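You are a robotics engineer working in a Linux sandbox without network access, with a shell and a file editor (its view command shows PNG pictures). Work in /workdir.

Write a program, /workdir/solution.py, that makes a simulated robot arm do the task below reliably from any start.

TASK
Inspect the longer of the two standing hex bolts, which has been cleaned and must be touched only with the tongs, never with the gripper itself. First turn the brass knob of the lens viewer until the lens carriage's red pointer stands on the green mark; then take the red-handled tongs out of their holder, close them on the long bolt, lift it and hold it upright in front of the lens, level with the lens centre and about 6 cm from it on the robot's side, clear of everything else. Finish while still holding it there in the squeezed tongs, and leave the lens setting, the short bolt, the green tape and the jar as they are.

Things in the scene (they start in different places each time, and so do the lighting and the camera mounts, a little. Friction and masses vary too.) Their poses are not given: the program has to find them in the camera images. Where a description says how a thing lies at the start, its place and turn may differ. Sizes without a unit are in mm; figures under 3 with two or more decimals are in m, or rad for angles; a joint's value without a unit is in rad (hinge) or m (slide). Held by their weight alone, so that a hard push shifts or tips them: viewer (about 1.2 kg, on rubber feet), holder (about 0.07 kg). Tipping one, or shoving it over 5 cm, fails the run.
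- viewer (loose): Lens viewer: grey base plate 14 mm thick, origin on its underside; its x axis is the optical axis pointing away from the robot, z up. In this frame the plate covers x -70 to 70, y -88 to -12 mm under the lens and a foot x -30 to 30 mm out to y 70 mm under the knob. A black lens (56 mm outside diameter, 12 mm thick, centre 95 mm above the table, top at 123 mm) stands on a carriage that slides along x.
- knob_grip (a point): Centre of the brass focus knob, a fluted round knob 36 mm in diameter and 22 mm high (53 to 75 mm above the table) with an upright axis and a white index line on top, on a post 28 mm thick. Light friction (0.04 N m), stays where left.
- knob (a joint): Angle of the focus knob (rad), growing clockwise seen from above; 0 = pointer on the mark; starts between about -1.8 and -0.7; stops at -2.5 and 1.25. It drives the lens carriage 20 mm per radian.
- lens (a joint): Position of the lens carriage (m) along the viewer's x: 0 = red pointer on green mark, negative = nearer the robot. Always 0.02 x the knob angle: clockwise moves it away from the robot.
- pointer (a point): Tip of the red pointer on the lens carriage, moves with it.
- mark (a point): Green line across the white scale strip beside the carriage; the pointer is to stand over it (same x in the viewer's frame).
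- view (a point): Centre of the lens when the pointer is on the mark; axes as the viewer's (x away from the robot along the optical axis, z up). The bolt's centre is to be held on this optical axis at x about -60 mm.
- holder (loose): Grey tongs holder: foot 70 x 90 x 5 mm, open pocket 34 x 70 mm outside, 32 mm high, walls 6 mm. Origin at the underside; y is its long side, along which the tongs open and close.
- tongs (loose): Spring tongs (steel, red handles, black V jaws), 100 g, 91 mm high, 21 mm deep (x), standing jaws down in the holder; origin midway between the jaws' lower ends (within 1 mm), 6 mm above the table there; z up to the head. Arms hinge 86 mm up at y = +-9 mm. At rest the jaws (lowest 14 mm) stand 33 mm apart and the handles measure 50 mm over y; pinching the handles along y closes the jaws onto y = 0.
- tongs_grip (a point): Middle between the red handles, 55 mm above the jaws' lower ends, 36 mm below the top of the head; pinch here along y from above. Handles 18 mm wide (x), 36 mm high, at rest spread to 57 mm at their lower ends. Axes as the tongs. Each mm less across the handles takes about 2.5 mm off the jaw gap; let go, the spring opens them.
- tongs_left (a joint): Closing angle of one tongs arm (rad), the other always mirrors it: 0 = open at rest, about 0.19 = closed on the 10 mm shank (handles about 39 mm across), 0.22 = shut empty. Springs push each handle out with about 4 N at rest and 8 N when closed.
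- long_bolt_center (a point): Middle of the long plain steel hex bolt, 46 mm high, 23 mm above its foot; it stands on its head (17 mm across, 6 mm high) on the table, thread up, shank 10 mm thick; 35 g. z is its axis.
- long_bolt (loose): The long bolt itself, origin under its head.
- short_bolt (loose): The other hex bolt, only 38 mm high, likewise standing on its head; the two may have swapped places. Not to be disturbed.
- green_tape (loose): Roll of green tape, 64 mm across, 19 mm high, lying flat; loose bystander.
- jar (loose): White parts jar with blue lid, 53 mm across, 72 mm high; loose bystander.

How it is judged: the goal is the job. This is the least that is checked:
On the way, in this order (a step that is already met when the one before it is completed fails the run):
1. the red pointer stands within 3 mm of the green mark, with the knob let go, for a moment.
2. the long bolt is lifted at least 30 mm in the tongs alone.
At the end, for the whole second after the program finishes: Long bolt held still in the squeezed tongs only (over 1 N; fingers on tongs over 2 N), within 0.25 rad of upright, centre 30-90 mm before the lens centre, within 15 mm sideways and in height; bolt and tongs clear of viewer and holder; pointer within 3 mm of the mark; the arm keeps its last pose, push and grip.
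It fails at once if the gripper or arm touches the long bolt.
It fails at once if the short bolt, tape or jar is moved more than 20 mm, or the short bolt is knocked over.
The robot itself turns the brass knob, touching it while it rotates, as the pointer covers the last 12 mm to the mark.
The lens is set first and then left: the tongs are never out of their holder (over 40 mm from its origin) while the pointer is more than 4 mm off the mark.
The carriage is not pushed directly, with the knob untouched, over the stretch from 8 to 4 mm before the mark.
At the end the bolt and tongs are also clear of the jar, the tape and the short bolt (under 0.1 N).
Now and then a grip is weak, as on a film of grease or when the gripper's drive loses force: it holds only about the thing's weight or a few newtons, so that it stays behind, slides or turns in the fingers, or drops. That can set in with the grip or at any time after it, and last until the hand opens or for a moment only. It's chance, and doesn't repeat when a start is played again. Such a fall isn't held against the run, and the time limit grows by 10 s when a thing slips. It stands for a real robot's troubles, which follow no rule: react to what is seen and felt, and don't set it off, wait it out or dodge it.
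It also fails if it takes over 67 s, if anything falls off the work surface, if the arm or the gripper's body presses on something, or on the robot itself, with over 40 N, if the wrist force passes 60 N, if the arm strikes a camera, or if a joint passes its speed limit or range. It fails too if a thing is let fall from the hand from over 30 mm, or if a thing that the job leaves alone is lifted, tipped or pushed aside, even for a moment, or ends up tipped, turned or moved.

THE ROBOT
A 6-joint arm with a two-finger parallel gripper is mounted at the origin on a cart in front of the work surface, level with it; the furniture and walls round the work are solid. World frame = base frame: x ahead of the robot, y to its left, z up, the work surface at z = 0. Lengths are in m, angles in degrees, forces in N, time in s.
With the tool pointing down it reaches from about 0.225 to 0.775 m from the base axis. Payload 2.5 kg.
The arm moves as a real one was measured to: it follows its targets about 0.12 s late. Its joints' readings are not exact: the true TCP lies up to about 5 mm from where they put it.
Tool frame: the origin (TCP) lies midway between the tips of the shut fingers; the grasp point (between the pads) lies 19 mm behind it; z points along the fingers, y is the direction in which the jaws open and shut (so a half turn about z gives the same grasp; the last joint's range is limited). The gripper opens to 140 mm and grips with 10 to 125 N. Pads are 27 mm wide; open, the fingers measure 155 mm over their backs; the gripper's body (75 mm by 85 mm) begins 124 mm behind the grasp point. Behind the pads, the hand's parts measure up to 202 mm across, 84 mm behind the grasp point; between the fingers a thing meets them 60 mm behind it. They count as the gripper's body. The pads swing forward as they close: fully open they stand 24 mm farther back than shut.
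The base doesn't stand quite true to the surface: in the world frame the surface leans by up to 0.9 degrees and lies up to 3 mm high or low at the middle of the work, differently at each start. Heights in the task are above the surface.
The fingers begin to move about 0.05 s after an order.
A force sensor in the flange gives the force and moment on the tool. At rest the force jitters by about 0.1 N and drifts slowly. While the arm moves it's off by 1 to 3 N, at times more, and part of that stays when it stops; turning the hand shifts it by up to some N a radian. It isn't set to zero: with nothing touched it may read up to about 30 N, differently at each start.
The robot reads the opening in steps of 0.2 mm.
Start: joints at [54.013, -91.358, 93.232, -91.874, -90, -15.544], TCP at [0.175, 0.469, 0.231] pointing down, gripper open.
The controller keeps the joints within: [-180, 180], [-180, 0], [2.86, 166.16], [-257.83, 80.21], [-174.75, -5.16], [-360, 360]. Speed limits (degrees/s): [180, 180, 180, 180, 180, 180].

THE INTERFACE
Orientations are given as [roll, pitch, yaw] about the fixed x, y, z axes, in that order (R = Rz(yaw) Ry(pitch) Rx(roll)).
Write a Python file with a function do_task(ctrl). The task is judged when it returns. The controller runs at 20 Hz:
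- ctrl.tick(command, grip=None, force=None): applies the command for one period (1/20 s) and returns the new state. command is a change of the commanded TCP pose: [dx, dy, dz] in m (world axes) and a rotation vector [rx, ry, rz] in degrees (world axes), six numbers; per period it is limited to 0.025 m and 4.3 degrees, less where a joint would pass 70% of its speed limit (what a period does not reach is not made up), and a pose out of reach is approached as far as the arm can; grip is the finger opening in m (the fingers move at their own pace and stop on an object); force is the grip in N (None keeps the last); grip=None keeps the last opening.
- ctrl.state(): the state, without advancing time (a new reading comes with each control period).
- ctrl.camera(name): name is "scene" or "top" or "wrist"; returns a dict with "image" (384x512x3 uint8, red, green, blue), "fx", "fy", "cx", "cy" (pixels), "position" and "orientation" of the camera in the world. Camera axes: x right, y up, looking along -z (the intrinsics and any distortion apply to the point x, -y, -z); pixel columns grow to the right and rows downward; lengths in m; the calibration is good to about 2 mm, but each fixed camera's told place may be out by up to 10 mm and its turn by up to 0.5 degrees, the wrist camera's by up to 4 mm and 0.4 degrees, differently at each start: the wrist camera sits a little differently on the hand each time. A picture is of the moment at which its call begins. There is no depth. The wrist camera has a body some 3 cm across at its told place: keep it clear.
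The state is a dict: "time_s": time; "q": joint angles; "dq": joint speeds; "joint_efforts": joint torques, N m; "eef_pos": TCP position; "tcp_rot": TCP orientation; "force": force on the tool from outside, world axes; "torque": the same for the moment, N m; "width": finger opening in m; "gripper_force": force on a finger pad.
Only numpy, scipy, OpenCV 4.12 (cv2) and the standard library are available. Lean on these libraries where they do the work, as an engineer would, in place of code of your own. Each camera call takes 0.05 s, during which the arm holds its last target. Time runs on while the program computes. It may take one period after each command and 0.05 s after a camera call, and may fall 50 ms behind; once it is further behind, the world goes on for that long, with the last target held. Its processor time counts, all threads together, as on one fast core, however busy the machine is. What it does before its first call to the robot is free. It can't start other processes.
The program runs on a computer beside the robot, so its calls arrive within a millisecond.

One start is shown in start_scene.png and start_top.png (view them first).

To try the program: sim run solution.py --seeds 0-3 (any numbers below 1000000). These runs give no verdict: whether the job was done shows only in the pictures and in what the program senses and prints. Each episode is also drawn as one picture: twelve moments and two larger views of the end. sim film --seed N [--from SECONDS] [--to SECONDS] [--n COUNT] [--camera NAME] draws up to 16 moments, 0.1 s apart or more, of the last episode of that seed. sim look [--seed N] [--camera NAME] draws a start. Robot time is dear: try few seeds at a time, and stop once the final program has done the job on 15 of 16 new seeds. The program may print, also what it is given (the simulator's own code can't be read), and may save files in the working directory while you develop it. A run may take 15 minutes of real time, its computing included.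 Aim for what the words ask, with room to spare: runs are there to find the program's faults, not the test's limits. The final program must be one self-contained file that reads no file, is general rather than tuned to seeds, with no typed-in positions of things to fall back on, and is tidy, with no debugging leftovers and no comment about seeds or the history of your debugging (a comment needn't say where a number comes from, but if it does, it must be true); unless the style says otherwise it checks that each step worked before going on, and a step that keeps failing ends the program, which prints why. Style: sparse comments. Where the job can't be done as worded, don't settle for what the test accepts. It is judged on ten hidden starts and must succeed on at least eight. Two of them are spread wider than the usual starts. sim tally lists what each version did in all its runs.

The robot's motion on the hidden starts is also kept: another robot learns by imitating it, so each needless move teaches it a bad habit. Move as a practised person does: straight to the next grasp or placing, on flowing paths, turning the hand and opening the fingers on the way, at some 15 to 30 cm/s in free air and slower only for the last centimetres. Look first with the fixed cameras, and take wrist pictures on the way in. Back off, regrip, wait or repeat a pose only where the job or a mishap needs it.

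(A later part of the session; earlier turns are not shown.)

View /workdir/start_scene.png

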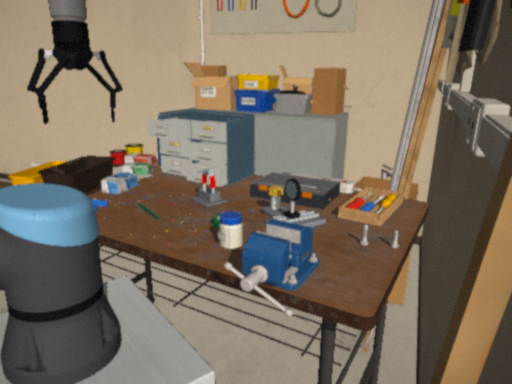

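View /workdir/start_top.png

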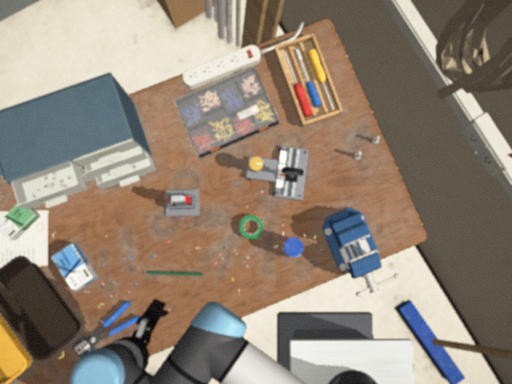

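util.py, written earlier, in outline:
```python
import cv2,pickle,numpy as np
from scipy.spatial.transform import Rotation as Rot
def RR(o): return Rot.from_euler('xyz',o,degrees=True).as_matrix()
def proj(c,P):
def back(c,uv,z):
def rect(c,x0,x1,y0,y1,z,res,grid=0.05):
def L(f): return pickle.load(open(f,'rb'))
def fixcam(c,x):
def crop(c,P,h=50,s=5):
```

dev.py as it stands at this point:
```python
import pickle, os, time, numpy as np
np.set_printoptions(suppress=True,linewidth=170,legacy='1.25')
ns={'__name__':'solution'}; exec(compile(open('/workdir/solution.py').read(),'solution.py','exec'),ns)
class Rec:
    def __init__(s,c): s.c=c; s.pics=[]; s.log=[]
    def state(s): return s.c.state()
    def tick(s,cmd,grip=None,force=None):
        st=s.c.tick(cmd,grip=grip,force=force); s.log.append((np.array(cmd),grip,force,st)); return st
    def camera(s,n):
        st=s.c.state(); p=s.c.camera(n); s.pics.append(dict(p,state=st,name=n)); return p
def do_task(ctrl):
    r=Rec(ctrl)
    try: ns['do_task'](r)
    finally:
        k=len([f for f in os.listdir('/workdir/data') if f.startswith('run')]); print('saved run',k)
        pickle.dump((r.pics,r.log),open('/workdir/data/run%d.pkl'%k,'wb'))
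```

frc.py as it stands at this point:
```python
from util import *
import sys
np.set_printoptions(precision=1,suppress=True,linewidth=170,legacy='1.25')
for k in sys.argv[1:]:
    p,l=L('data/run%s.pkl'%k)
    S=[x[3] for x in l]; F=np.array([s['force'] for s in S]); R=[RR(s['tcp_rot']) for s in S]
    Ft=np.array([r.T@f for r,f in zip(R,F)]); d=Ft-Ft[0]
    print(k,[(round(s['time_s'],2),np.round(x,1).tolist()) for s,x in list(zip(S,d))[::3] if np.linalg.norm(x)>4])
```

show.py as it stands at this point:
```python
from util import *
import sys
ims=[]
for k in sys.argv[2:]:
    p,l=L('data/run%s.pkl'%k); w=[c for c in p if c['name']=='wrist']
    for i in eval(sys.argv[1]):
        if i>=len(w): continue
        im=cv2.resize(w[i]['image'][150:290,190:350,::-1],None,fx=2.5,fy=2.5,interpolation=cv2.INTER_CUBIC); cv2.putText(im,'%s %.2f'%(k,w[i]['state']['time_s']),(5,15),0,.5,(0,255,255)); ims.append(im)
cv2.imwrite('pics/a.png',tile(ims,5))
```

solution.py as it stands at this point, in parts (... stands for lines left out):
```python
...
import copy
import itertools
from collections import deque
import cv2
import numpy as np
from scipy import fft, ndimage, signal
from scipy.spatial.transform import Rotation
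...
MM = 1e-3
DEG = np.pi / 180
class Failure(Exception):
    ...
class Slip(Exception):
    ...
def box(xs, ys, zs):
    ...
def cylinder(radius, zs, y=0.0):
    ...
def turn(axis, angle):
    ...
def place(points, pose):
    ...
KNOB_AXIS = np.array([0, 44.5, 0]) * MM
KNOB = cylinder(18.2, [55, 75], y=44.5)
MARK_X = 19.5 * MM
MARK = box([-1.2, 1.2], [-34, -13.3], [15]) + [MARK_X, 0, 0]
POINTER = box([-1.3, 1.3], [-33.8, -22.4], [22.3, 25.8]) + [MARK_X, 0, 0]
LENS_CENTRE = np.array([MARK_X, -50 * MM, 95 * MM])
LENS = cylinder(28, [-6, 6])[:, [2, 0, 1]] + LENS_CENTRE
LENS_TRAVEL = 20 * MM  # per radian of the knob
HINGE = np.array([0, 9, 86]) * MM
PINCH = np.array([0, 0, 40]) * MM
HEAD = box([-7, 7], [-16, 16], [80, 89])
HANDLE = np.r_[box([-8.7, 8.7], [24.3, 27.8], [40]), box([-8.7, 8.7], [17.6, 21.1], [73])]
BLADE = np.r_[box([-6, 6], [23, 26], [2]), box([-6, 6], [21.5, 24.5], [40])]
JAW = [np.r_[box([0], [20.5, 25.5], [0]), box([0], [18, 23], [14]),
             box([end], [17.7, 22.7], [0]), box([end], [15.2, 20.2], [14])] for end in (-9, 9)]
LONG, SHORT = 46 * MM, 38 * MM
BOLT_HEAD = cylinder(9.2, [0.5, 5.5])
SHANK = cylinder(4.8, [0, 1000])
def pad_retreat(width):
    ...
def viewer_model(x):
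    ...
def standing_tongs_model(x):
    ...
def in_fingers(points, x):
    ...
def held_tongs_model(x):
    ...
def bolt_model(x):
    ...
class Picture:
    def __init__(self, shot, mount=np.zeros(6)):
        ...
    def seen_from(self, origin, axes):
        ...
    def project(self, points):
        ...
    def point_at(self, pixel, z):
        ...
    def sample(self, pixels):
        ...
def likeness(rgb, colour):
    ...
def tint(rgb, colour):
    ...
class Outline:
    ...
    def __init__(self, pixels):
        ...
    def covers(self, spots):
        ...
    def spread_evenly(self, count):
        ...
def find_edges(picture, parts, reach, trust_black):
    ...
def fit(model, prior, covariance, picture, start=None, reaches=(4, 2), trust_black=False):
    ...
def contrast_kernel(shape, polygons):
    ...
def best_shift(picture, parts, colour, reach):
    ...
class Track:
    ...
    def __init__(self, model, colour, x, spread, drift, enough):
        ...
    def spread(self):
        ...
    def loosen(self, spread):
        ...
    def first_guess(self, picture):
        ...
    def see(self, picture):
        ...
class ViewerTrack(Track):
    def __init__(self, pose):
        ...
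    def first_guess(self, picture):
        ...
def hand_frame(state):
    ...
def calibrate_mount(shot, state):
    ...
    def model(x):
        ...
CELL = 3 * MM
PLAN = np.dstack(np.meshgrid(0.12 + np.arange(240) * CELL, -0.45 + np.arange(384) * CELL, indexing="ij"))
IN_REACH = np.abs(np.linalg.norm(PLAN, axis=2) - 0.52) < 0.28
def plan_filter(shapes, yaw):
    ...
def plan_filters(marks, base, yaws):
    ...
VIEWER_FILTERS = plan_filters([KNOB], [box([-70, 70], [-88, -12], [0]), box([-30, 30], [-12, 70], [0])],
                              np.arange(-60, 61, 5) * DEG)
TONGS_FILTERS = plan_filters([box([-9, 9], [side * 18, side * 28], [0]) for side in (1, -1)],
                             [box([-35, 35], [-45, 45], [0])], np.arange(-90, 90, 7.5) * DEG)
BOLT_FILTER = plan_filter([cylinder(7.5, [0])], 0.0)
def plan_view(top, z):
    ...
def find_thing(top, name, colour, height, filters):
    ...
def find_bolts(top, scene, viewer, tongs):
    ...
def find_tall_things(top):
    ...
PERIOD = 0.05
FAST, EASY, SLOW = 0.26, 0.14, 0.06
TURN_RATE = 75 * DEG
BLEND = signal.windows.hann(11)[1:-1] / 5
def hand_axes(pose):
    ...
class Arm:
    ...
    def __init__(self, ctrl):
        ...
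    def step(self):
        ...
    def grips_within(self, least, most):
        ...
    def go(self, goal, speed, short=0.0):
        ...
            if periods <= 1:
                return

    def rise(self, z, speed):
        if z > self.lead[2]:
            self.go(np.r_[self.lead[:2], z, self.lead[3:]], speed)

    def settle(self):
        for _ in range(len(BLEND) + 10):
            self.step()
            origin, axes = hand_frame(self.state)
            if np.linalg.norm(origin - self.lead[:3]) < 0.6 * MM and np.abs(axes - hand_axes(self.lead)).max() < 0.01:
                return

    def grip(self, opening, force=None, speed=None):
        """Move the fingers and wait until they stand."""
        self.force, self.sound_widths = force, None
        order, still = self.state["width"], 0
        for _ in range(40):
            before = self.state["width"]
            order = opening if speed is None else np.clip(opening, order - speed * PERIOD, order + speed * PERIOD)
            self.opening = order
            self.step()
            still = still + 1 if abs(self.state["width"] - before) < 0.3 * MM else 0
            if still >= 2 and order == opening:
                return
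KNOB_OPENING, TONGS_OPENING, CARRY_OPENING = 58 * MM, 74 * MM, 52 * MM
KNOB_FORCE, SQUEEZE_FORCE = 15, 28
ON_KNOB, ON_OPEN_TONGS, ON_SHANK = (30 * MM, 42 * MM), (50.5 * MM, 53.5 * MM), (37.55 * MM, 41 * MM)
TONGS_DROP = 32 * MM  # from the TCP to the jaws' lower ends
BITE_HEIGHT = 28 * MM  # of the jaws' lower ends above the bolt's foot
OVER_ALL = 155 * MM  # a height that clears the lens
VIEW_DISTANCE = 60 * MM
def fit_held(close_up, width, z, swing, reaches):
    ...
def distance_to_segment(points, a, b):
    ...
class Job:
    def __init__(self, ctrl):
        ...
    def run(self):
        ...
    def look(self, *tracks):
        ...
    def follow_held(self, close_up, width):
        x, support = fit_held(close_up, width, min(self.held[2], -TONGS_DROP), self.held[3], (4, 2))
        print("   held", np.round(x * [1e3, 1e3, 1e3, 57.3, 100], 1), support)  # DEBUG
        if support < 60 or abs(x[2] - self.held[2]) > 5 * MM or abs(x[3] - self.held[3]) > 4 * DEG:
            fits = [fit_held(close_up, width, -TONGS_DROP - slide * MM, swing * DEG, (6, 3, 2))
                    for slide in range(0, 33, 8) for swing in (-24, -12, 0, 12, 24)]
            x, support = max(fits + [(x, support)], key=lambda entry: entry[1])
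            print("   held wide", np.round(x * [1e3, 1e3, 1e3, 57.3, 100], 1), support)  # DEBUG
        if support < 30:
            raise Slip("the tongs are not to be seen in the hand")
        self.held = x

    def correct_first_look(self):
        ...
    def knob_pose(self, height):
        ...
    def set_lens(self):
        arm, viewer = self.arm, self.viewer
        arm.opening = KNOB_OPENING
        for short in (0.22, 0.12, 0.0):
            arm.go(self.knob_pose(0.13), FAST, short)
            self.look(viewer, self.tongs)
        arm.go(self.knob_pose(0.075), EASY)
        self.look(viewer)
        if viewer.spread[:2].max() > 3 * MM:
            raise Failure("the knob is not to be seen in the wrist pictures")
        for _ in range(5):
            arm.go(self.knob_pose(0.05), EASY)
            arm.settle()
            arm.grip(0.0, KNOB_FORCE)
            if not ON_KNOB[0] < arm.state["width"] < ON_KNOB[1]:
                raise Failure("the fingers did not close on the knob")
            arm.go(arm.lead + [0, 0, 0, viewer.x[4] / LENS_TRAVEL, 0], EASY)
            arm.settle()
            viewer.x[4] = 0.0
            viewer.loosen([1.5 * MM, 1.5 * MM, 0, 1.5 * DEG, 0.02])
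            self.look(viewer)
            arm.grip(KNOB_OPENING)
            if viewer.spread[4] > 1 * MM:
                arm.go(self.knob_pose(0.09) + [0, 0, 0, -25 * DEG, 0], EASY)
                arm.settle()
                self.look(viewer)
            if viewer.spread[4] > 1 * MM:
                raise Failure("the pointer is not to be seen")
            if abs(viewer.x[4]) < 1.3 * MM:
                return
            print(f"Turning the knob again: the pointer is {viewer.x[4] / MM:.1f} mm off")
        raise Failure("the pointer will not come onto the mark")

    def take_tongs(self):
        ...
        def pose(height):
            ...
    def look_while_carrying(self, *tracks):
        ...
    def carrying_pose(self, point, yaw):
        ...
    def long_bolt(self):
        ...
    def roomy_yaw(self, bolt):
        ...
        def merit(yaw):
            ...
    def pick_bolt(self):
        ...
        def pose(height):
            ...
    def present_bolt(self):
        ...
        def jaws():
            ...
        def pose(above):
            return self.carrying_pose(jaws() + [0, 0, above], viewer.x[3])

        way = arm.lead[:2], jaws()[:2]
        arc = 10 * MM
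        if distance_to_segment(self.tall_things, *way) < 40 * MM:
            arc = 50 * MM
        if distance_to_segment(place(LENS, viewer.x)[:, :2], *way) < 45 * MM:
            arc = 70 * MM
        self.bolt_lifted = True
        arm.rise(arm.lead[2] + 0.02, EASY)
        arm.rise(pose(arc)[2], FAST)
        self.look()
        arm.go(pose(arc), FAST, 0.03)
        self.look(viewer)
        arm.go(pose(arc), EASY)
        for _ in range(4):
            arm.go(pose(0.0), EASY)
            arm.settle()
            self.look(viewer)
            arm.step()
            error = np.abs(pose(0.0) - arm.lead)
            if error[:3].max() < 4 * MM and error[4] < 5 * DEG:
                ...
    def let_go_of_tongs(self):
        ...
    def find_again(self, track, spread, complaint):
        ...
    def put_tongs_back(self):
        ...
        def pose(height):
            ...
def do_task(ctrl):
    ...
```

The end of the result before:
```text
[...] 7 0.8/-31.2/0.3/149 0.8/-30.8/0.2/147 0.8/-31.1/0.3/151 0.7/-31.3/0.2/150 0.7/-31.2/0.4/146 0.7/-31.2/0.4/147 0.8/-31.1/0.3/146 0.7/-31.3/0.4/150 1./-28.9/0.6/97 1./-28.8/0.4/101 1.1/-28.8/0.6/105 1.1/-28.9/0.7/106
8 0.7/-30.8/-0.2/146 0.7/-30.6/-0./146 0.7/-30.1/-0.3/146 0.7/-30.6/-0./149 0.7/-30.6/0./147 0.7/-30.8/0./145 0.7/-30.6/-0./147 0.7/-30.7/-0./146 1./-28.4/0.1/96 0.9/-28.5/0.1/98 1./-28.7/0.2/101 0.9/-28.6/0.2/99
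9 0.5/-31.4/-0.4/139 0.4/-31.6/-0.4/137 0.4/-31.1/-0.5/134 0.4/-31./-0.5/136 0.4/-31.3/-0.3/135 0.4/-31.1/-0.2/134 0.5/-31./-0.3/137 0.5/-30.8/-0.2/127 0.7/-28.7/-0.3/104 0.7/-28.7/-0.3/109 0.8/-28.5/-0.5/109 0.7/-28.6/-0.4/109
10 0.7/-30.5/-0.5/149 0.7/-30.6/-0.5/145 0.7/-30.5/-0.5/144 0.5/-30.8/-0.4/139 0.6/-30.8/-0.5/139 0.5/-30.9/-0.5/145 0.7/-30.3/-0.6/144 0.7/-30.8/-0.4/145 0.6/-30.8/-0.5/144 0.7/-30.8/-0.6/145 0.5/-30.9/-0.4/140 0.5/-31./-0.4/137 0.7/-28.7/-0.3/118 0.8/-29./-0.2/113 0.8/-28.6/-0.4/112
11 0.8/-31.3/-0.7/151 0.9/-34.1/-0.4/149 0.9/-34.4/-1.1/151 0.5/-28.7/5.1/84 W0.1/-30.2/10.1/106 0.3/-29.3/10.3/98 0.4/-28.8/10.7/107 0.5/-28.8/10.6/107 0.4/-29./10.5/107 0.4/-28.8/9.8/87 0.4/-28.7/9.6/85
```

```bash
cd /workdir; python3 - <<'E'
s=open('solution.py').read()
s=s.replace('''in the hand")
        self.held = x
''','''in the hand")
        x[2] = min(x[2], -TONGS_DROP)
        self.held = x
''').replace("fit_held(close_up, width, min(self.held[2], -TONGS_DROP), self.held[3], (4, 2))","fit_held(close_up, width, *self.held[2:4], (4, 2))")
open('solution.py','w').write(s)
d=open('dev.py').read().replace("try: ns['do_task'](r)","try: ns['do_task'](r); r.camera('scene')"); open('dev.py','w').write(d)
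E
sim run dev.py --seeds 13-16 > out2.txt; grep -E "^seed|peaks|Stopped|saved|Error|Done|again|afresh|yaws|wide" out2.txt
cat > endchk.py <<'E'
from util import *
import sys
ims=[]
for k in sys.argv[1:]:
    p,l=L('data/run%s.pkl'%k); c=p[-1]; s=c['state']; P=s['eef_pos']-[0,0,.037]
    im=crop(c,P+[.02,0,-.01],40,6); ims.append(im)
    w=cv2.resize(p[-2]['image'][110:270,180:340,::-1],None,fx=3,fy=3,interpolation=cv2.INTER_CUBIC); ims.append(w)
    t=np.array([x[3]['time_s'] for x in l]); X=np.array([x[3]['eef_pos'] for x in l]); v=np.linalg.norm(np.diff(X,axis=0),axis=1)/np.diff(t)
    pl=np.full((480,960,3),255,np.uint8)
    cv2.polylines(pl,[np.int32(np.c_[t[1:]*55,470-v*1400])],False,(255,0,0)); cv2.polylines(pl,[np.int32(np.c_[t*55,470-X[:,2]*1400])],False,(0,0,255))
    for y in(.1,.2,.3): cv2.line(pl,(0,int(470-y*1400)),(960,int(470-y*1400)),(200,200,200))
    ims+= [pl[:,:480],pl[:,480:]]
cv2.imwrite('pics/a.png',tile(ims,4))
E
python3 endchk.py 12 13 14 15
```

View /workdir/pics/a.png

```text
seed 13: ran (17.55 s)
  peaks (forces smoothed over 0.04 s; joint_speed as a share of its limit): {'wrist_N': 4.98, 'joint_speed': 0.44}
       yaws [-5. -5.]
    Done: the long bolt is held before the lens
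    saved run 13
seed 14: ran (17.68 s, 0.08 s of it while the program computed)
  peaks (forces smoothed over 0.04 s; joint_speed as a share of its limit): {'wrist_N': 4.85, 'joint_speed': 0.41}
       yaws [8. 8.]
    Done: the long bolt is held before the lens
    saved run 12
seed 15: ran (17.3 s)
  peaks (forces smoothed over 0.04 s; joint_speed as a share of its limit): {'wrist_N': 5.57, 'joint_speed': 0.41}
       yaws [-11. -11.]
    Done: the long bolt is held before the lens
    saved run 15
seed 16: ran (16.95 s)
  peaks (forces smoothed over 0.04 s; joint_speed as a share of its limit): {'wrist_N': 2.8, 'joint_speed': 0.41}
       yaws [-4. -4.]
    Done: the long bolt is held before the lens
    saved run 14
seed 13 drawn, picture: /workdir/pics/film_34_13.png
seed 14 drawn, picture: /workdir/pics/film_34_14.png
seed 15 drawn, picture: /workdir/pics/film_34_15.png
seed 16 drawn, picture: /workdir/pics/film_34_16.png
```

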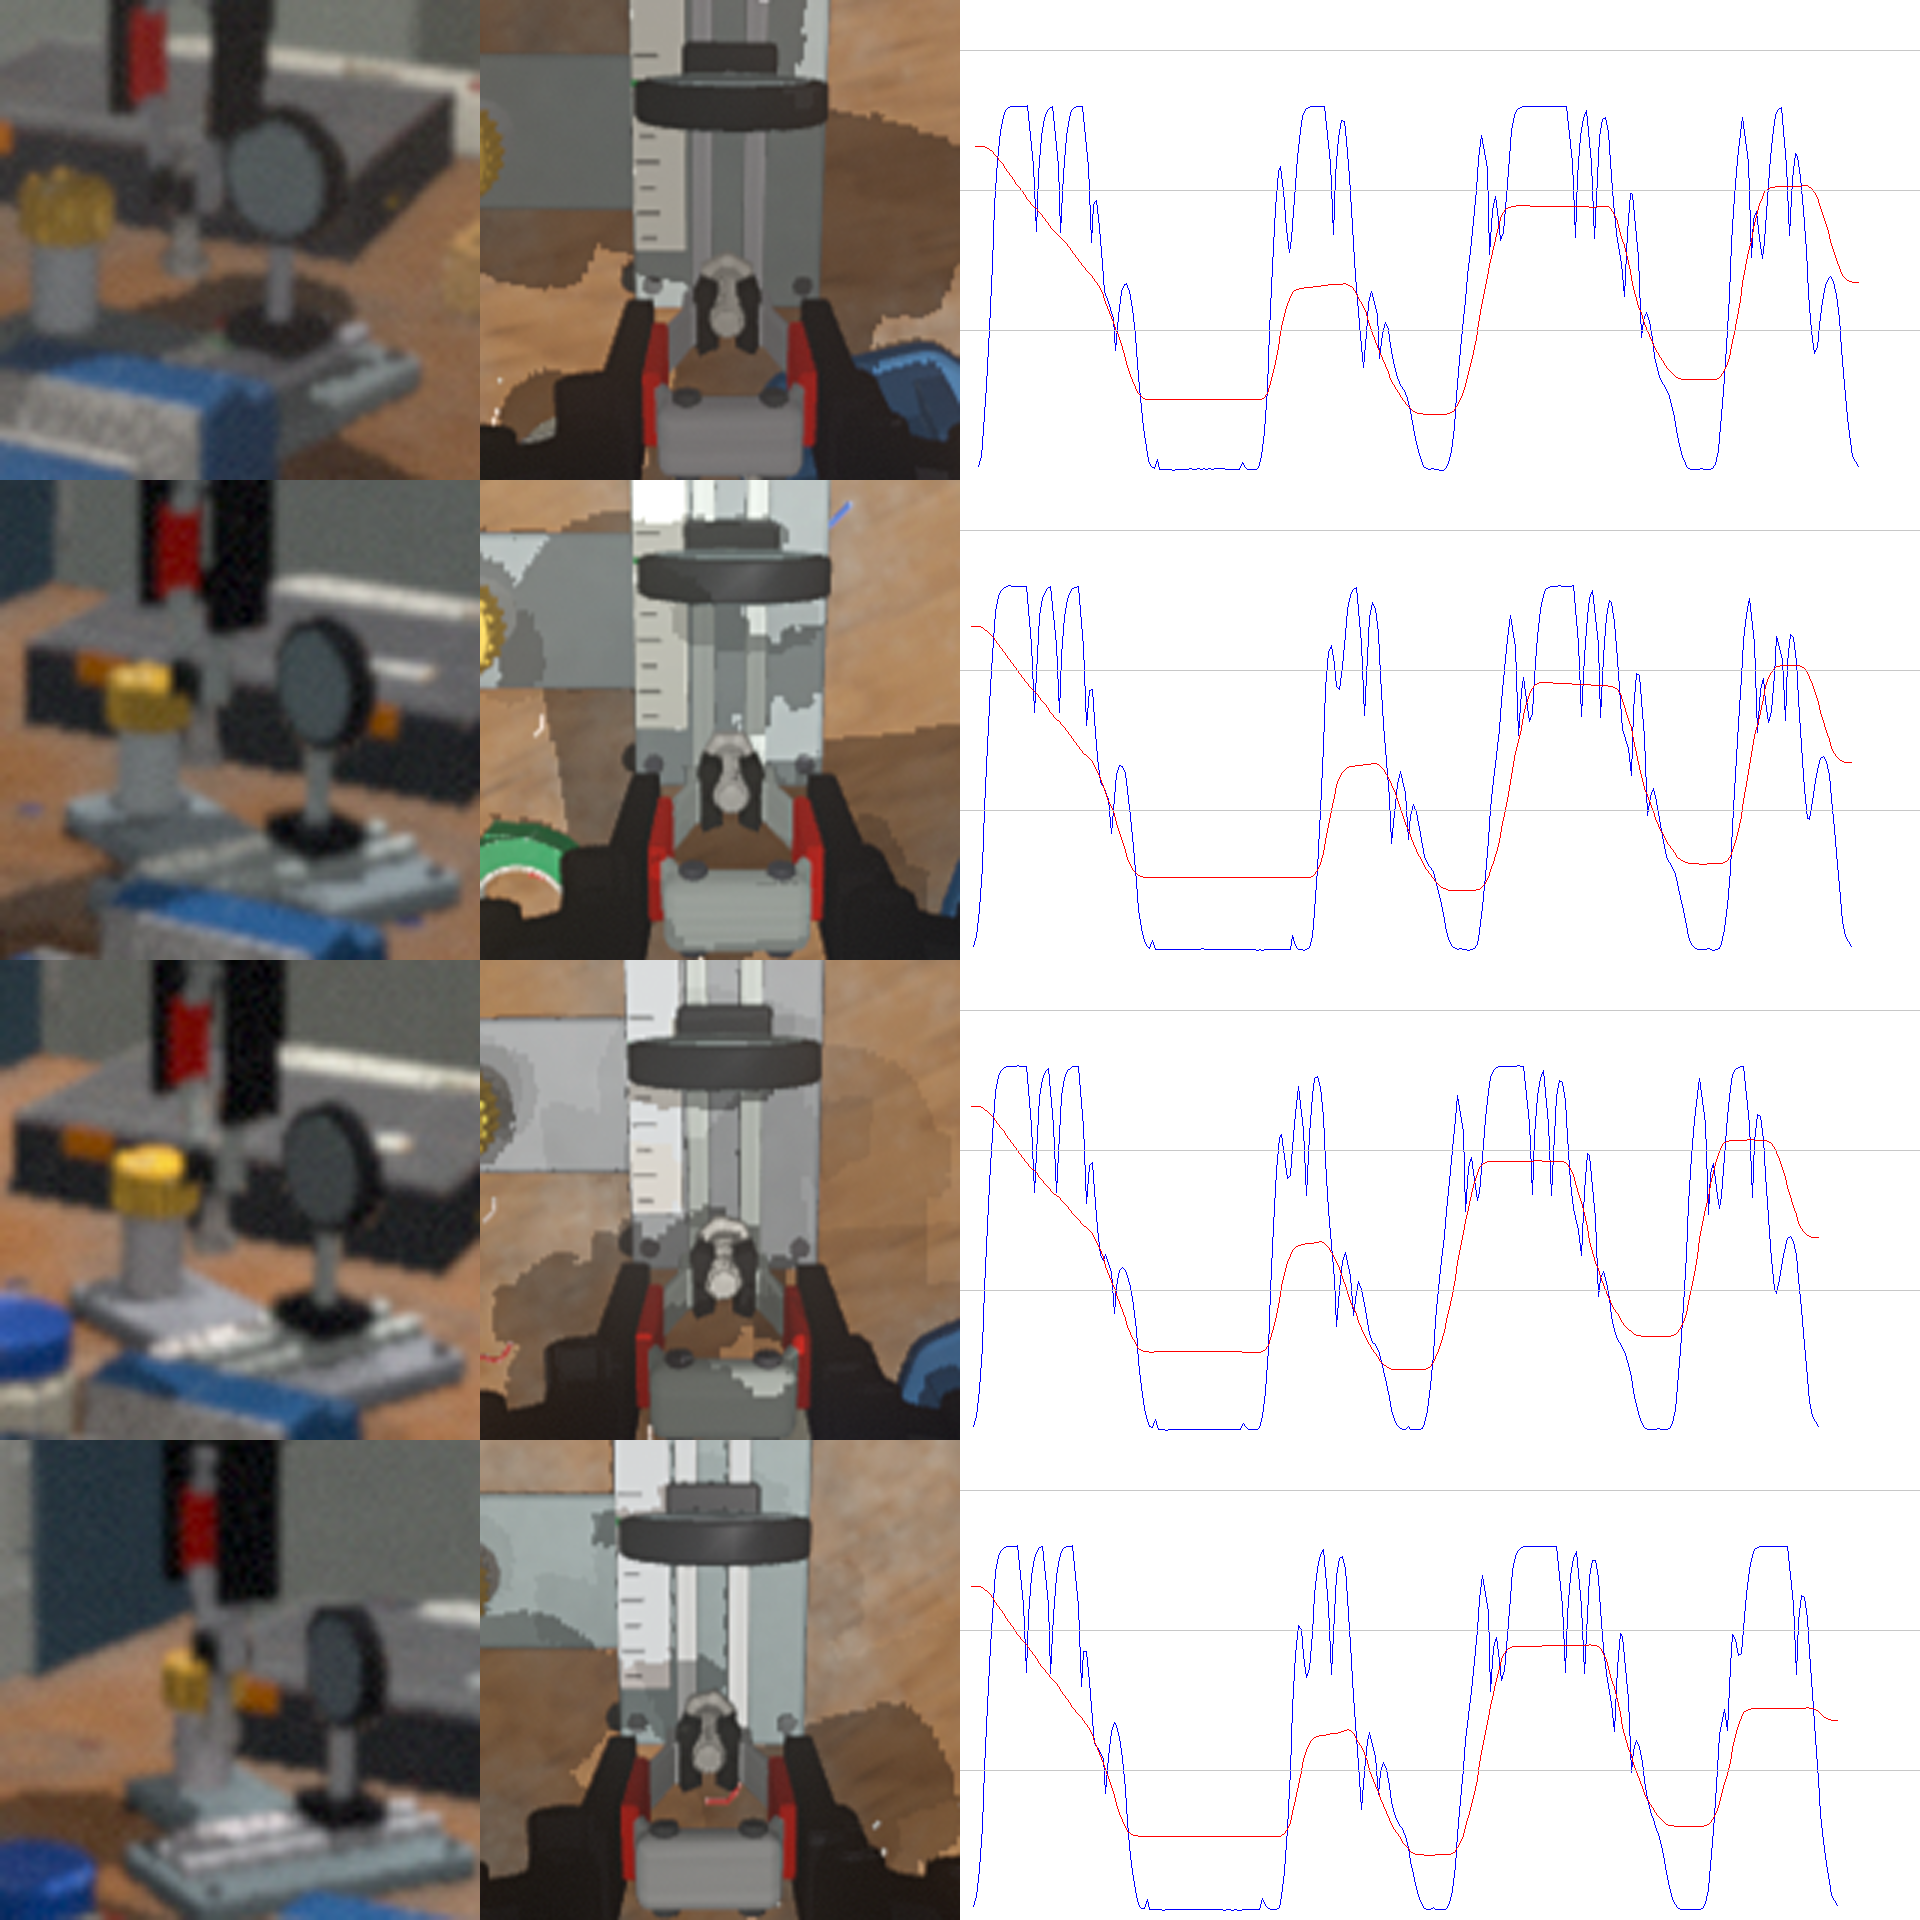

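```bash
cd /workdir; python3 - <<'E'
s=open('solution.py').read()
def rep(a,b):
    global s
    assert s.count(a)==1,a
    s=s.replace(a,b)
a=s.index("    def settle"); b=s.index("    def grip(")
s=s[:a]+'''    def settle(self):
        for _ in range(2):
            for _ in range(len(BLEND) + 8):
                self.step()
                origin, axes = hand_frame(self.state)
                gap = np.linalg.norm(origin - self.lead[:3])
                if gap < 0.6 * MM and np.abs(axes - hand_axes(self.lead)).max() < 0.01:
                    return
            if gap < 2 * MM:
                return
            self.pose[:3] = origin  # the controller drops what a period does not reach
        raise Failure("the arm cannot reach its goal")

'''+s[b:]
rep("arm.go(self.knob_pose(0.05), EASY)","arm.go(self.knob_pose(0.055), EASY)")
rep("arm.go(self.knob_pose(0.075), EASY)","arm.go(self.knob_pose(0.08), EASY)")
rep("if error[:3].max() < 4 * MM and error[4] < 5 * DEG:","if error[:3].max() < 4 * MM and error[4] < 5 * DEG and arm.grips_within(*ON_SHANK):")
open('debug_solution.py','w').write(s)
open('solution.py','w').write(''.join(l for l in s.splitlines(True) if '# DEBUG' not in l))
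E
awk 'length>120' solution.py; sed -n '/^# -* motion/,$p' solution.py
```

```text
# ---------------------------------------------------------------- motion

PERIOD = 0.05
FAST, EASY, SLOW = 0.26, 0.14, 0.06
TURN_RATE = 75 * DEG
BLEND = signal.windows.hann(11)[1:-1] / 5


def hand_axes(pose):
    return turn("z", pose[3]) @ turn("y", pose[4])


class Arm:
    """A pose is x, y, z, yaw and tilt. A lead point runs along straight legs, and the
    command is its moving average, which rounds the corners and eases starts and stops."""

    def __init__(self, ctrl):
        self.ctrl = ctrl
        self.state = ctrl.state()
        self.pose = np.r_[self.state["eef_pos"], self.state["tcp_rot"][2] * DEG, 0.0]
        self.lead = self.pose.copy()
        self.trail = deque([self.lead] * len(BLEND), len(BLEND))
        self.opening, self.force = None, None
        self.calm_force = self.state["force"]
        self.sound_widths, self.unsound_periods = None, 0

    def step(self):
        self.trail.append(self.lead)
        pose = BLEND @ np.array(self.trail)
        rotation = cv2.Rodrigues(hand_axes(pose) @ hand_axes(self.pose).T)[0].ravel()
        self.state = self.ctrl.tick(np.r_[pose[:3] - self.pose[:3], rotation / DEG], self.opening, self.force)
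        self.pose = pose
        push = self.state["force"] - self.calm_force
        self.calm_force = self.calm_force + 0.03 * push
        if np.linalg.norm(push) > 25:
            raise Failure("the hand ran into something")
        unsound = self.sound_widths and not self.grips_within(*self.sound_widths)
        self.unsound_periods = self.unsound_periods + 1 if unsound else 0
        if self.unsound_periods >= 3:
            raise Slip("the fingers no longer feel the same grip")

    def grips_within(self, least, most):
        return least < self.state["width"] < most and self.state["gripper_force"] > 2

    def go(self, goal, speed, short=0.0):
        """Lead towards the goal until it is no farther than short; does not come to rest."""
        while True:
            gap = goal - self.lead
            distance = np.linalg.norm(gap[:3])
            if 0 < short >= distance:
                return
            periods = max(distance / speed, np.linalg.norm(gap[3:]) / TURN_RATE) / PERIOD
            self.lead = self.lead + gap / max(periods, 1)
            self.step()
            if periods <= 1:
                return

    def rise(self, z, speed):
        if z > self.lead[2]:
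            self.go(np.r_[self.lead[:2], z, self.lead[3:]], speed)

    def settle(self):
        for _ in range(2):
            for _ in range(len(BLEND) + 8):
                self.step()
                origin, axes = hand_frame(self.state)
                gap = np.linalg.norm(origin - self.lead[:3])
                if gap < 0.6 * MM and np.abs(axes - hand_axes(self.lead)).max() < 0.01:
                    return
            if gap < 2 * MM:
                return
            self.pose[:3] = origin  # the controller drops what a period does not reach
        raise Failure("the arm cannot reach its goal")

    def grip(self, opening, force=None, speed=None):
        """Move the fingers and wait until they stand."""
        self.force, self.sound_widths = force, None
        order, still = self.state["width"], 0
        for _ in range(40):
            before = self.state["width"]
            order = opening if speed is None else np.clip(opening, order - speed * PERIOD, order + speed * PERIOD)
            self.opening = order
            self.step()
            still = still + 1 if abs(self.state["width"] - before) < 0.3 * MM else 0
            if still >= 2 and order == opening:
                return


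# ---------------------------------------------------------------- the job

KNOB_OPENING, TONGS_OPENING, CARRY_OPENING = 58 * MM, 74 * MM, 52 * MM
KNOB_FORCE, SQUEEZE_FORCE = 15, 28
ON_KNOB, ON_OPEN_TONGS, ON_SHANK = (30 * MM, 42 * MM), (50.5 * MM, 53.5 * MM), (37.55 * MM, 41 * MM)
TONGS_DROP = 32 * MM  # from the TCP to the jaws' lower ends
BITE_HEIGHT = 28 * MM  # of the jaws' lower ends above the bolt's foot
OVER_ALL = 155 * MM  # a height that clears the lens
VIEW_DISTANCE = 60 * MM


def fit_held(close_up, width, z, swing, reaches):
    """The tongs' pose in the hand, and how many outline spots bear it out. A slide down the pads
    and a shift across them look alike, so the slide, which is likelier, gets the freedom."""
    touch = max(37 * MM, pad_retreat(width) - z)
    closing = (55.7 * MM - 0.38 * (touch - 37 * MM) - width) / (2 * (HINGE[2] - touch))
    covariance = np.diag(np.square([0.5 * MM, 0.5 * MM, 3 * MM, 4 * DEG, 0.01]))
    x, _, support = fit(held_tongs_model, np.array([0.5 * MM, 0, z, swing, closing]), covariance, close_up,
                        reaches=reaches, trust_black=True)
    return x, support.sum()


def distance_to_segment(points, a, b):
    share = np.clip((points - a) @ (b - a) / ((b - a) @ (b - a) + 1e-12), 0, 1)
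    return np.linalg.norm(points - a - share[:, None] * (b - a), axis=1).min(initial=1.0)


class Job:
    def __init__(self, ctrl):
        self.ctrl = ctrl
        self.arm = Arm(ctrl)
        top, scene = Picture(ctrl.camera("top")), Picture(ctrl.camera("scene"))
        self.mount = calibrate_mount(ctrl.camera("wrist"), self.arm.state)
        self.rough_viewer = find_thing(top, "viewer", "yellow", 70 * MM, VIEWER_FILTERS)
        rough_tongs = find_thing(top, "tongs", "red", 60 * MM, TONGS_FILTERS)
        self.viewer = ViewerTrack(self.rough_viewer)
        self.tongs = Track(standing_tongs_model, "red", rough_tongs + [0, 0, 6 * MM, 0],
                           [0.012, 0.012, 0.005, 6 * DEG], [0.5 * MM] * 3 + [0.2 * DEG], 28)
        self.bolts = [Track(bolt_model, "grey", bolt, [0.008, 0.008, 0.004, 0.003], [0.4 * MM] * 3 + [0], 30)
                      for bolt in find_bolts(top, scene, self.rough_viewer, rough_tongs)]
        self.tall_things = find_tall_things(top)
        self.holder = None
        self.held = None
        self.bolt_lifted = False

    def run(self):
        self.set_lens()
        self.correct_first_look()
        for _ in range(4):
            try:
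                self.take_tongs()
                self.pick_bolt()
                self.present_bolt()
                return
            except Slip as slip:
                print("Taking the tongs afresh:", slip)
                self.let_go_of_tongs()
        raise Failure("the grip on the tongs keeps giving way")

    def look(self, *tracks):
        """Take a wrist picture. Tells for each track whether its thing was seen."""
        state = self.ctrl.state()
        picture = Picture(self.ctrl.camera("wrist"), self.mount)
        if self.held is not None:
            close_up = picture.seen_from(*hand_frame(state))
            self.follow_held(close_up, state["width"])
            picture.screens = [Outline(close_up.project(points)) for _, points in held_tongs_model(self.held)]
        return [track.see(picture) for track in tracks]

    def follow_held(self, close_up, width):
        x, support = fit_held(close_up, width, *self.held[2:4], (4, 2))
        if support < 60 or abs(x[2] - self.held[2]) > 5 * MM or abs(x[3] - self.held[3]) > 4 * DEG:
            fits = [fit_held(close_up, width, -TONGS_DROP - slide * MM, swing * DEG, (6, 3, 2))
                    for slide in range(0, 33, 8) for swing in (-24, -12, 0, 12, 24)]
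            x, support = max(fits + [(x, support)], key=lambda entry: entry[1])
        if support < 30:
            raise Slip("the tongs are not to be seen in the hand")
        x[2] = min(x[2], -TONGS_DROP)
        self.held = x

    def correct_first_look(self):
        """The viewer, now seen from close by, shows how far out the top camera is."""
        error = self.viewer.x[:3] - self.rough_viewer[:3]
        self.tall_things += error[:2]
        for bolt in self.bolts:
            bolt.x[:3] += error

    def knob_pose(self, height):
        """The hand's yaw is such that the turn ends with the scale in plain view."""
        viewer = self.viewer.x
        return np.r_[place(KNOB_AXIS + [0, 0, height], viewer), viewer[3] + 5 * DEG - viewer[4] / LENS_TRAVEL, 0.0]

    def set_lens(self):
        arm, viewer = self.arm, self.viewer
        arm.opening = KNOB_OPENING
        for short in (0.22, 0.12, 0.0):
            arm.go(self.knob_pose(0.13), FAST, short)
            self.look(viewer, self.tongs)
        arm.go(self.knob_pose(0.08), EASY)
        self.look(viewer)
        if viewer.spread[:2].max() > 3 * MM:
            raise Failure("the knob is not to be seen in the wrist pictures")
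        for _ in range(5):
            arm.go(self.knob_pose(0.055), EASY)
            arm.settle()
            arm.grip(0.0, KNOB_FORCE)
            if not ON_KNOB[0] < arm.state["width"] < ON_KNOB[1]:
                raise Failure("the fingers did not close on the knob")
            arm.go(arm.lead + [0, 0, 0, viewer.x[4] / LENS_TRAVEL, 0], EASY)
            arm.settle()
            viewer.x[4] = 0.0
            viewer.loosen([1.5 * MM, 1.5 * MM, 0, 1.5 * DEG, 0.02])
            self.look(viewer)
            arm.grip(KNOB_OPENING)
            if viewer.spread[4] > 1 * MM:
                arm.go(self.knob_pose(0.09) + [0, 0, 0, -25 * DEG, 0], EASY)
                arm.settle()
                self.look(viewer)
            if viewer.spread[4] > 1 * MM:
                raise Failure("the pointer is not to be seen")
            if abs(viewer.x[4]) < 1.3 * MM:
                return
            print(f"Turning the knob again: the pointer is {viewer.x[4] / MM:.1f} mm off")
        raise Failure("the pointer will not come onto the mark")

    def take_tongs(self):
        arm, tongs = self.arm, self.tongs

        def pose(height):
            return np.r_[tongs.x[:3] + [0, 0, height], tongs.x[3], 0.0]

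        if np.linalg.norm(arm.lead[:2] - tongs.x[:2]) > 8 * MM:
            arm.rise(pose(0.12)[2], FAST)
            arm.go(pose(0.125), FAST, 0.05)
            arm.opening = TONGS_OPENING
            self.look(self.viewer, tongs)
            arm.go(pose(0.125), FAST)
        for height in (0.085, 0.055):
            if arm.lead[2] > pose(height)[2]:
                arm.go(pose(height), EASY)
            self.look(tongs)
        if tongs.spread[:2].max() > 2.5 * MM:
            raise Failure("the tongs are not to be seen in the wrist pictures")
        arm.go(pose(TONGS_DROP), SLOW)
        arm.settle()
        if self.holder is None:
            self.holder = tongs.x.copy()
        arm.grip(CARRY_OPENING, SQUEEZE_FORCE, 0.1)
        self.held = np.array([0, 0, -TONGS_DROP, 0, 0])
        arm.sound_widths = ON_OPEN_TONGS
        arm.rise(arm.lead[2] + 0.04, EASY)
        arm.rise(tongs.x[2] + OVER_ALL + TONGS_DROP - 6 * MM, FAST)
        self.look_while_carrying()

    def look_while_carrying(self, *tracks):
        self.look(*tracks)
        if self.held[2] < -TONGS_DROP - 7 * MM or abs(self.held[3]) > 15 * DEG:
            raise Slip("the tongs have shifted in the fingers")

    def carrying_pose(self, point, yaw):
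        """Hand pose that holds the tongs upright with their origin at the point."""
        angles = np.array([0, 0, 0, yaw, -self.held[3] if abs(self.held[3]) > 3 * DEG else 0])
        return np.r_[point - hand_axes(angles) @ in_fingers(np.zeros(3), self.held), angles[3:]]

    @property
    def long_bolt(self):
        return max(self.bolts, key=lambda bolt: bolt.x[3])

    def roomy_yaw(self, bolt):
        """The yaw nearest the viewer's that keeps hand and tongs off whatever stands by the bolt."""
        other = np.array([track.x[:2] for track in self.bolts if track is not bolt])
        obstacles = [(place(LENS, self.viewer.x)[:, :2], 42 * MM), (self.tall_things, 26 * MM), (other, 18 * MM)]

        def merit(yaw):
            across = turn("z", yaw)[:2, 1]
            room = min(distance_to_segment(points, bolt.x[:2] - half * across, bolt.x[:2] + half * across)
                       for points, half in obstacles)
            return min(room, 30 * MM) - 5 * MM * abs(yaw - self.viewer.x[3])

        return max(self.viewer.x[3] + np.arange(-30, 91, 10) * DEG, key=merit)

    def pick_bolt(self):
        arm = self.arm
        yaws = {bolt: self.roomy_yaw(bolt) for bolt in self.bolts}

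        def pose(height):
            return self.carrying_pose(self.long_bolt.x[:3] + [0, 0, height], yaws[self.long_bolt])

        for short in (0.13, 0.05):
            arm.go(pose(OVER_ALL), FAST, short)
            self.look_while_carrying(*self.bolts)
        arm.go(pose(OVER_ALL), FAST)
        bolt = self.long_bolt
        for _ in range(3):
            arm.go(pose(0.085), FAST)
            self.look_while_carrying(bolt)
            if bolt is not self.long_bolt or bolt.x[3] < SHORT + 3 * MM or bolt.spread[:2].max() > 2.5 * MM:
                raise Failure("the long bolt cannot be made out in the wrist pictures")
            arm.go(pose(0.052), EASY)
            self.look_while_carrying(bolt)
            arm.go(pose(BITE_HEIGHT), SLOW)
            arm.settle()
            arm.grip(30 * MM, SQUEEZE_FORCE, 0.05)
            firm = arm.state["gripper_force"] > SQUEEZE_FORCE / 2
            if firm and arm.grips_within(*ON_SHANK):
                arm.sound_widths = ON_SHANK
                return
            arm.grip(CARRY_OPENING, speed=0.05)
            bolt.loosen([4 * MM, 4 * MM, 0, 0])
            if not firm:
                raise Slip("the fingers are too weak to squeeze the tongs")
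            print("Trying again: the jaws did not close on the shank")
            arm.sound_widths = ON_OPEN_TONGS
            arm.go(pose(0.085), EASY)
            arm.settle()
        raise Failure("the jaws keep missing the long bolt")

    def present_bolt(self):
        arm, viewer = self.arm, self.viewer

        def jaws():
            return place(LENS_CENTRE + [-VIEW_DISTANCE, 0, BITE_HEIGHT - LONG / 2], viewer.x)

        def pose(above):
            return self.carrying_pose(jaws() + [0, 0, above], viewer.x[3])

        way = arm.lead[:2], jaws()[:2]
        arc = 10 * MM
        if distance_to_segment(self.tall_things, *way) < 40 * MM:
            arc = 50 * MM
        if distance_to_segment(place(LENS, viewer.x)[:, :2], *way) < 45 * MM:
            arc = 70 * MM
        self.bolt_lifted = True
        arm.rise(arm.lead[2] + 0.02, EASY)
        arm.rise(pose(arc)[2], FAST)
        self.look()
        arm.go(pose(arc), FAST, 0.03)
        self.look(viewer)
        arm.go(pose(arc), EASY)
        for _ in range(4):
            arm.go(pose(0.0), EASY)
            arm.settle()
            self.look(viewer)
            arm.step()
            error = np.abs(pose(0.0) - arm.lead)
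            if error[:3].max() < 4 * MM and error[4] < 5 * DEG and arm.grips_within(*ON_SHANK):
                if abs(viewer.x[4]) > 2.5 * MM:
                    raise Failure("the lens setting has been disturbed")
                print("Done: the long bolt is held before the lens")
                return
        raise Failure("the tongs keep sliding in the fingers")

    def let_go_of_tongs(self):
        """After a slip, stand the tongs in their holder, or find where they landed, and open the hand."""
        arm, tongs = self.arm, self.tongs
        below = arm.state["eef_pos"][:2]
        arm.sound_widths = None
        arm.settle()
        if arm.state["gripper_force"] < 1:
            self.held = None
            arm.grip(TONGS_OPENING)
            if np.linalg.norm(below - self.holder[:2]) > 20 * MM:
                tongs.x = np.r_[below, self.viewer.x[2], arm.lead[3]]
            self.find_again(tongs, [0.012, 0.012, 0.003, 10 * DEG], "the tongs fell and are not standing")
        else:
            self.look()
        if self.bolt_lifted:
            self.bolt_lifted = False
            self.long_bolt.x[:2] = below
            self.find_again(self.long_bolt, [0.012, 0.012, 0, 0], "the bolt fell and is not standing")
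        if self.held is not None:
            self.put_tongs_back()

    def find_again(self, track, spread, complaint):
        arm = self.arm
        arm.rise(self.viewer.x[2] + 0.13, EASY)
        arm.settle()
        track.loosen(spread)
        if not self.look(track)[0]:
            raise Failure(complaint)

    def put_tongs_back(self):
        arm = self.arm

        def pose(height):
            return self.carrying_pose(self.holder[:3] + [0, 0, height], self.holder[3])

        if np.linalg.norm(arm.lead[:2] - pose(0.0)[:2]) > 3 * MM:
            arm.rise(pose(OVER_ALL)[2], FAST)
            arm.go(pose(OVER_ALL), FAST)
        if arm.lead[2] > pose(0.04)[2]:
            arm.go(pose(0.04), EASY)
            self.look()
        arm.go(pose(2 * MM), SLOW)
        arm.settle()
        self.held = None
        arm.grip(TONGS_OPENING, speed=0.1)
        self.tongs.x = self.holder.copy()
        self.tongs.loosen([2 * MM, 2 * MM, 0, 2 * DEG])


def do_task(ctrl):
    try:
        Job(ctrl).run()
    except (Failure, Slip) as reason:
        print("Stopped:", reason)
```

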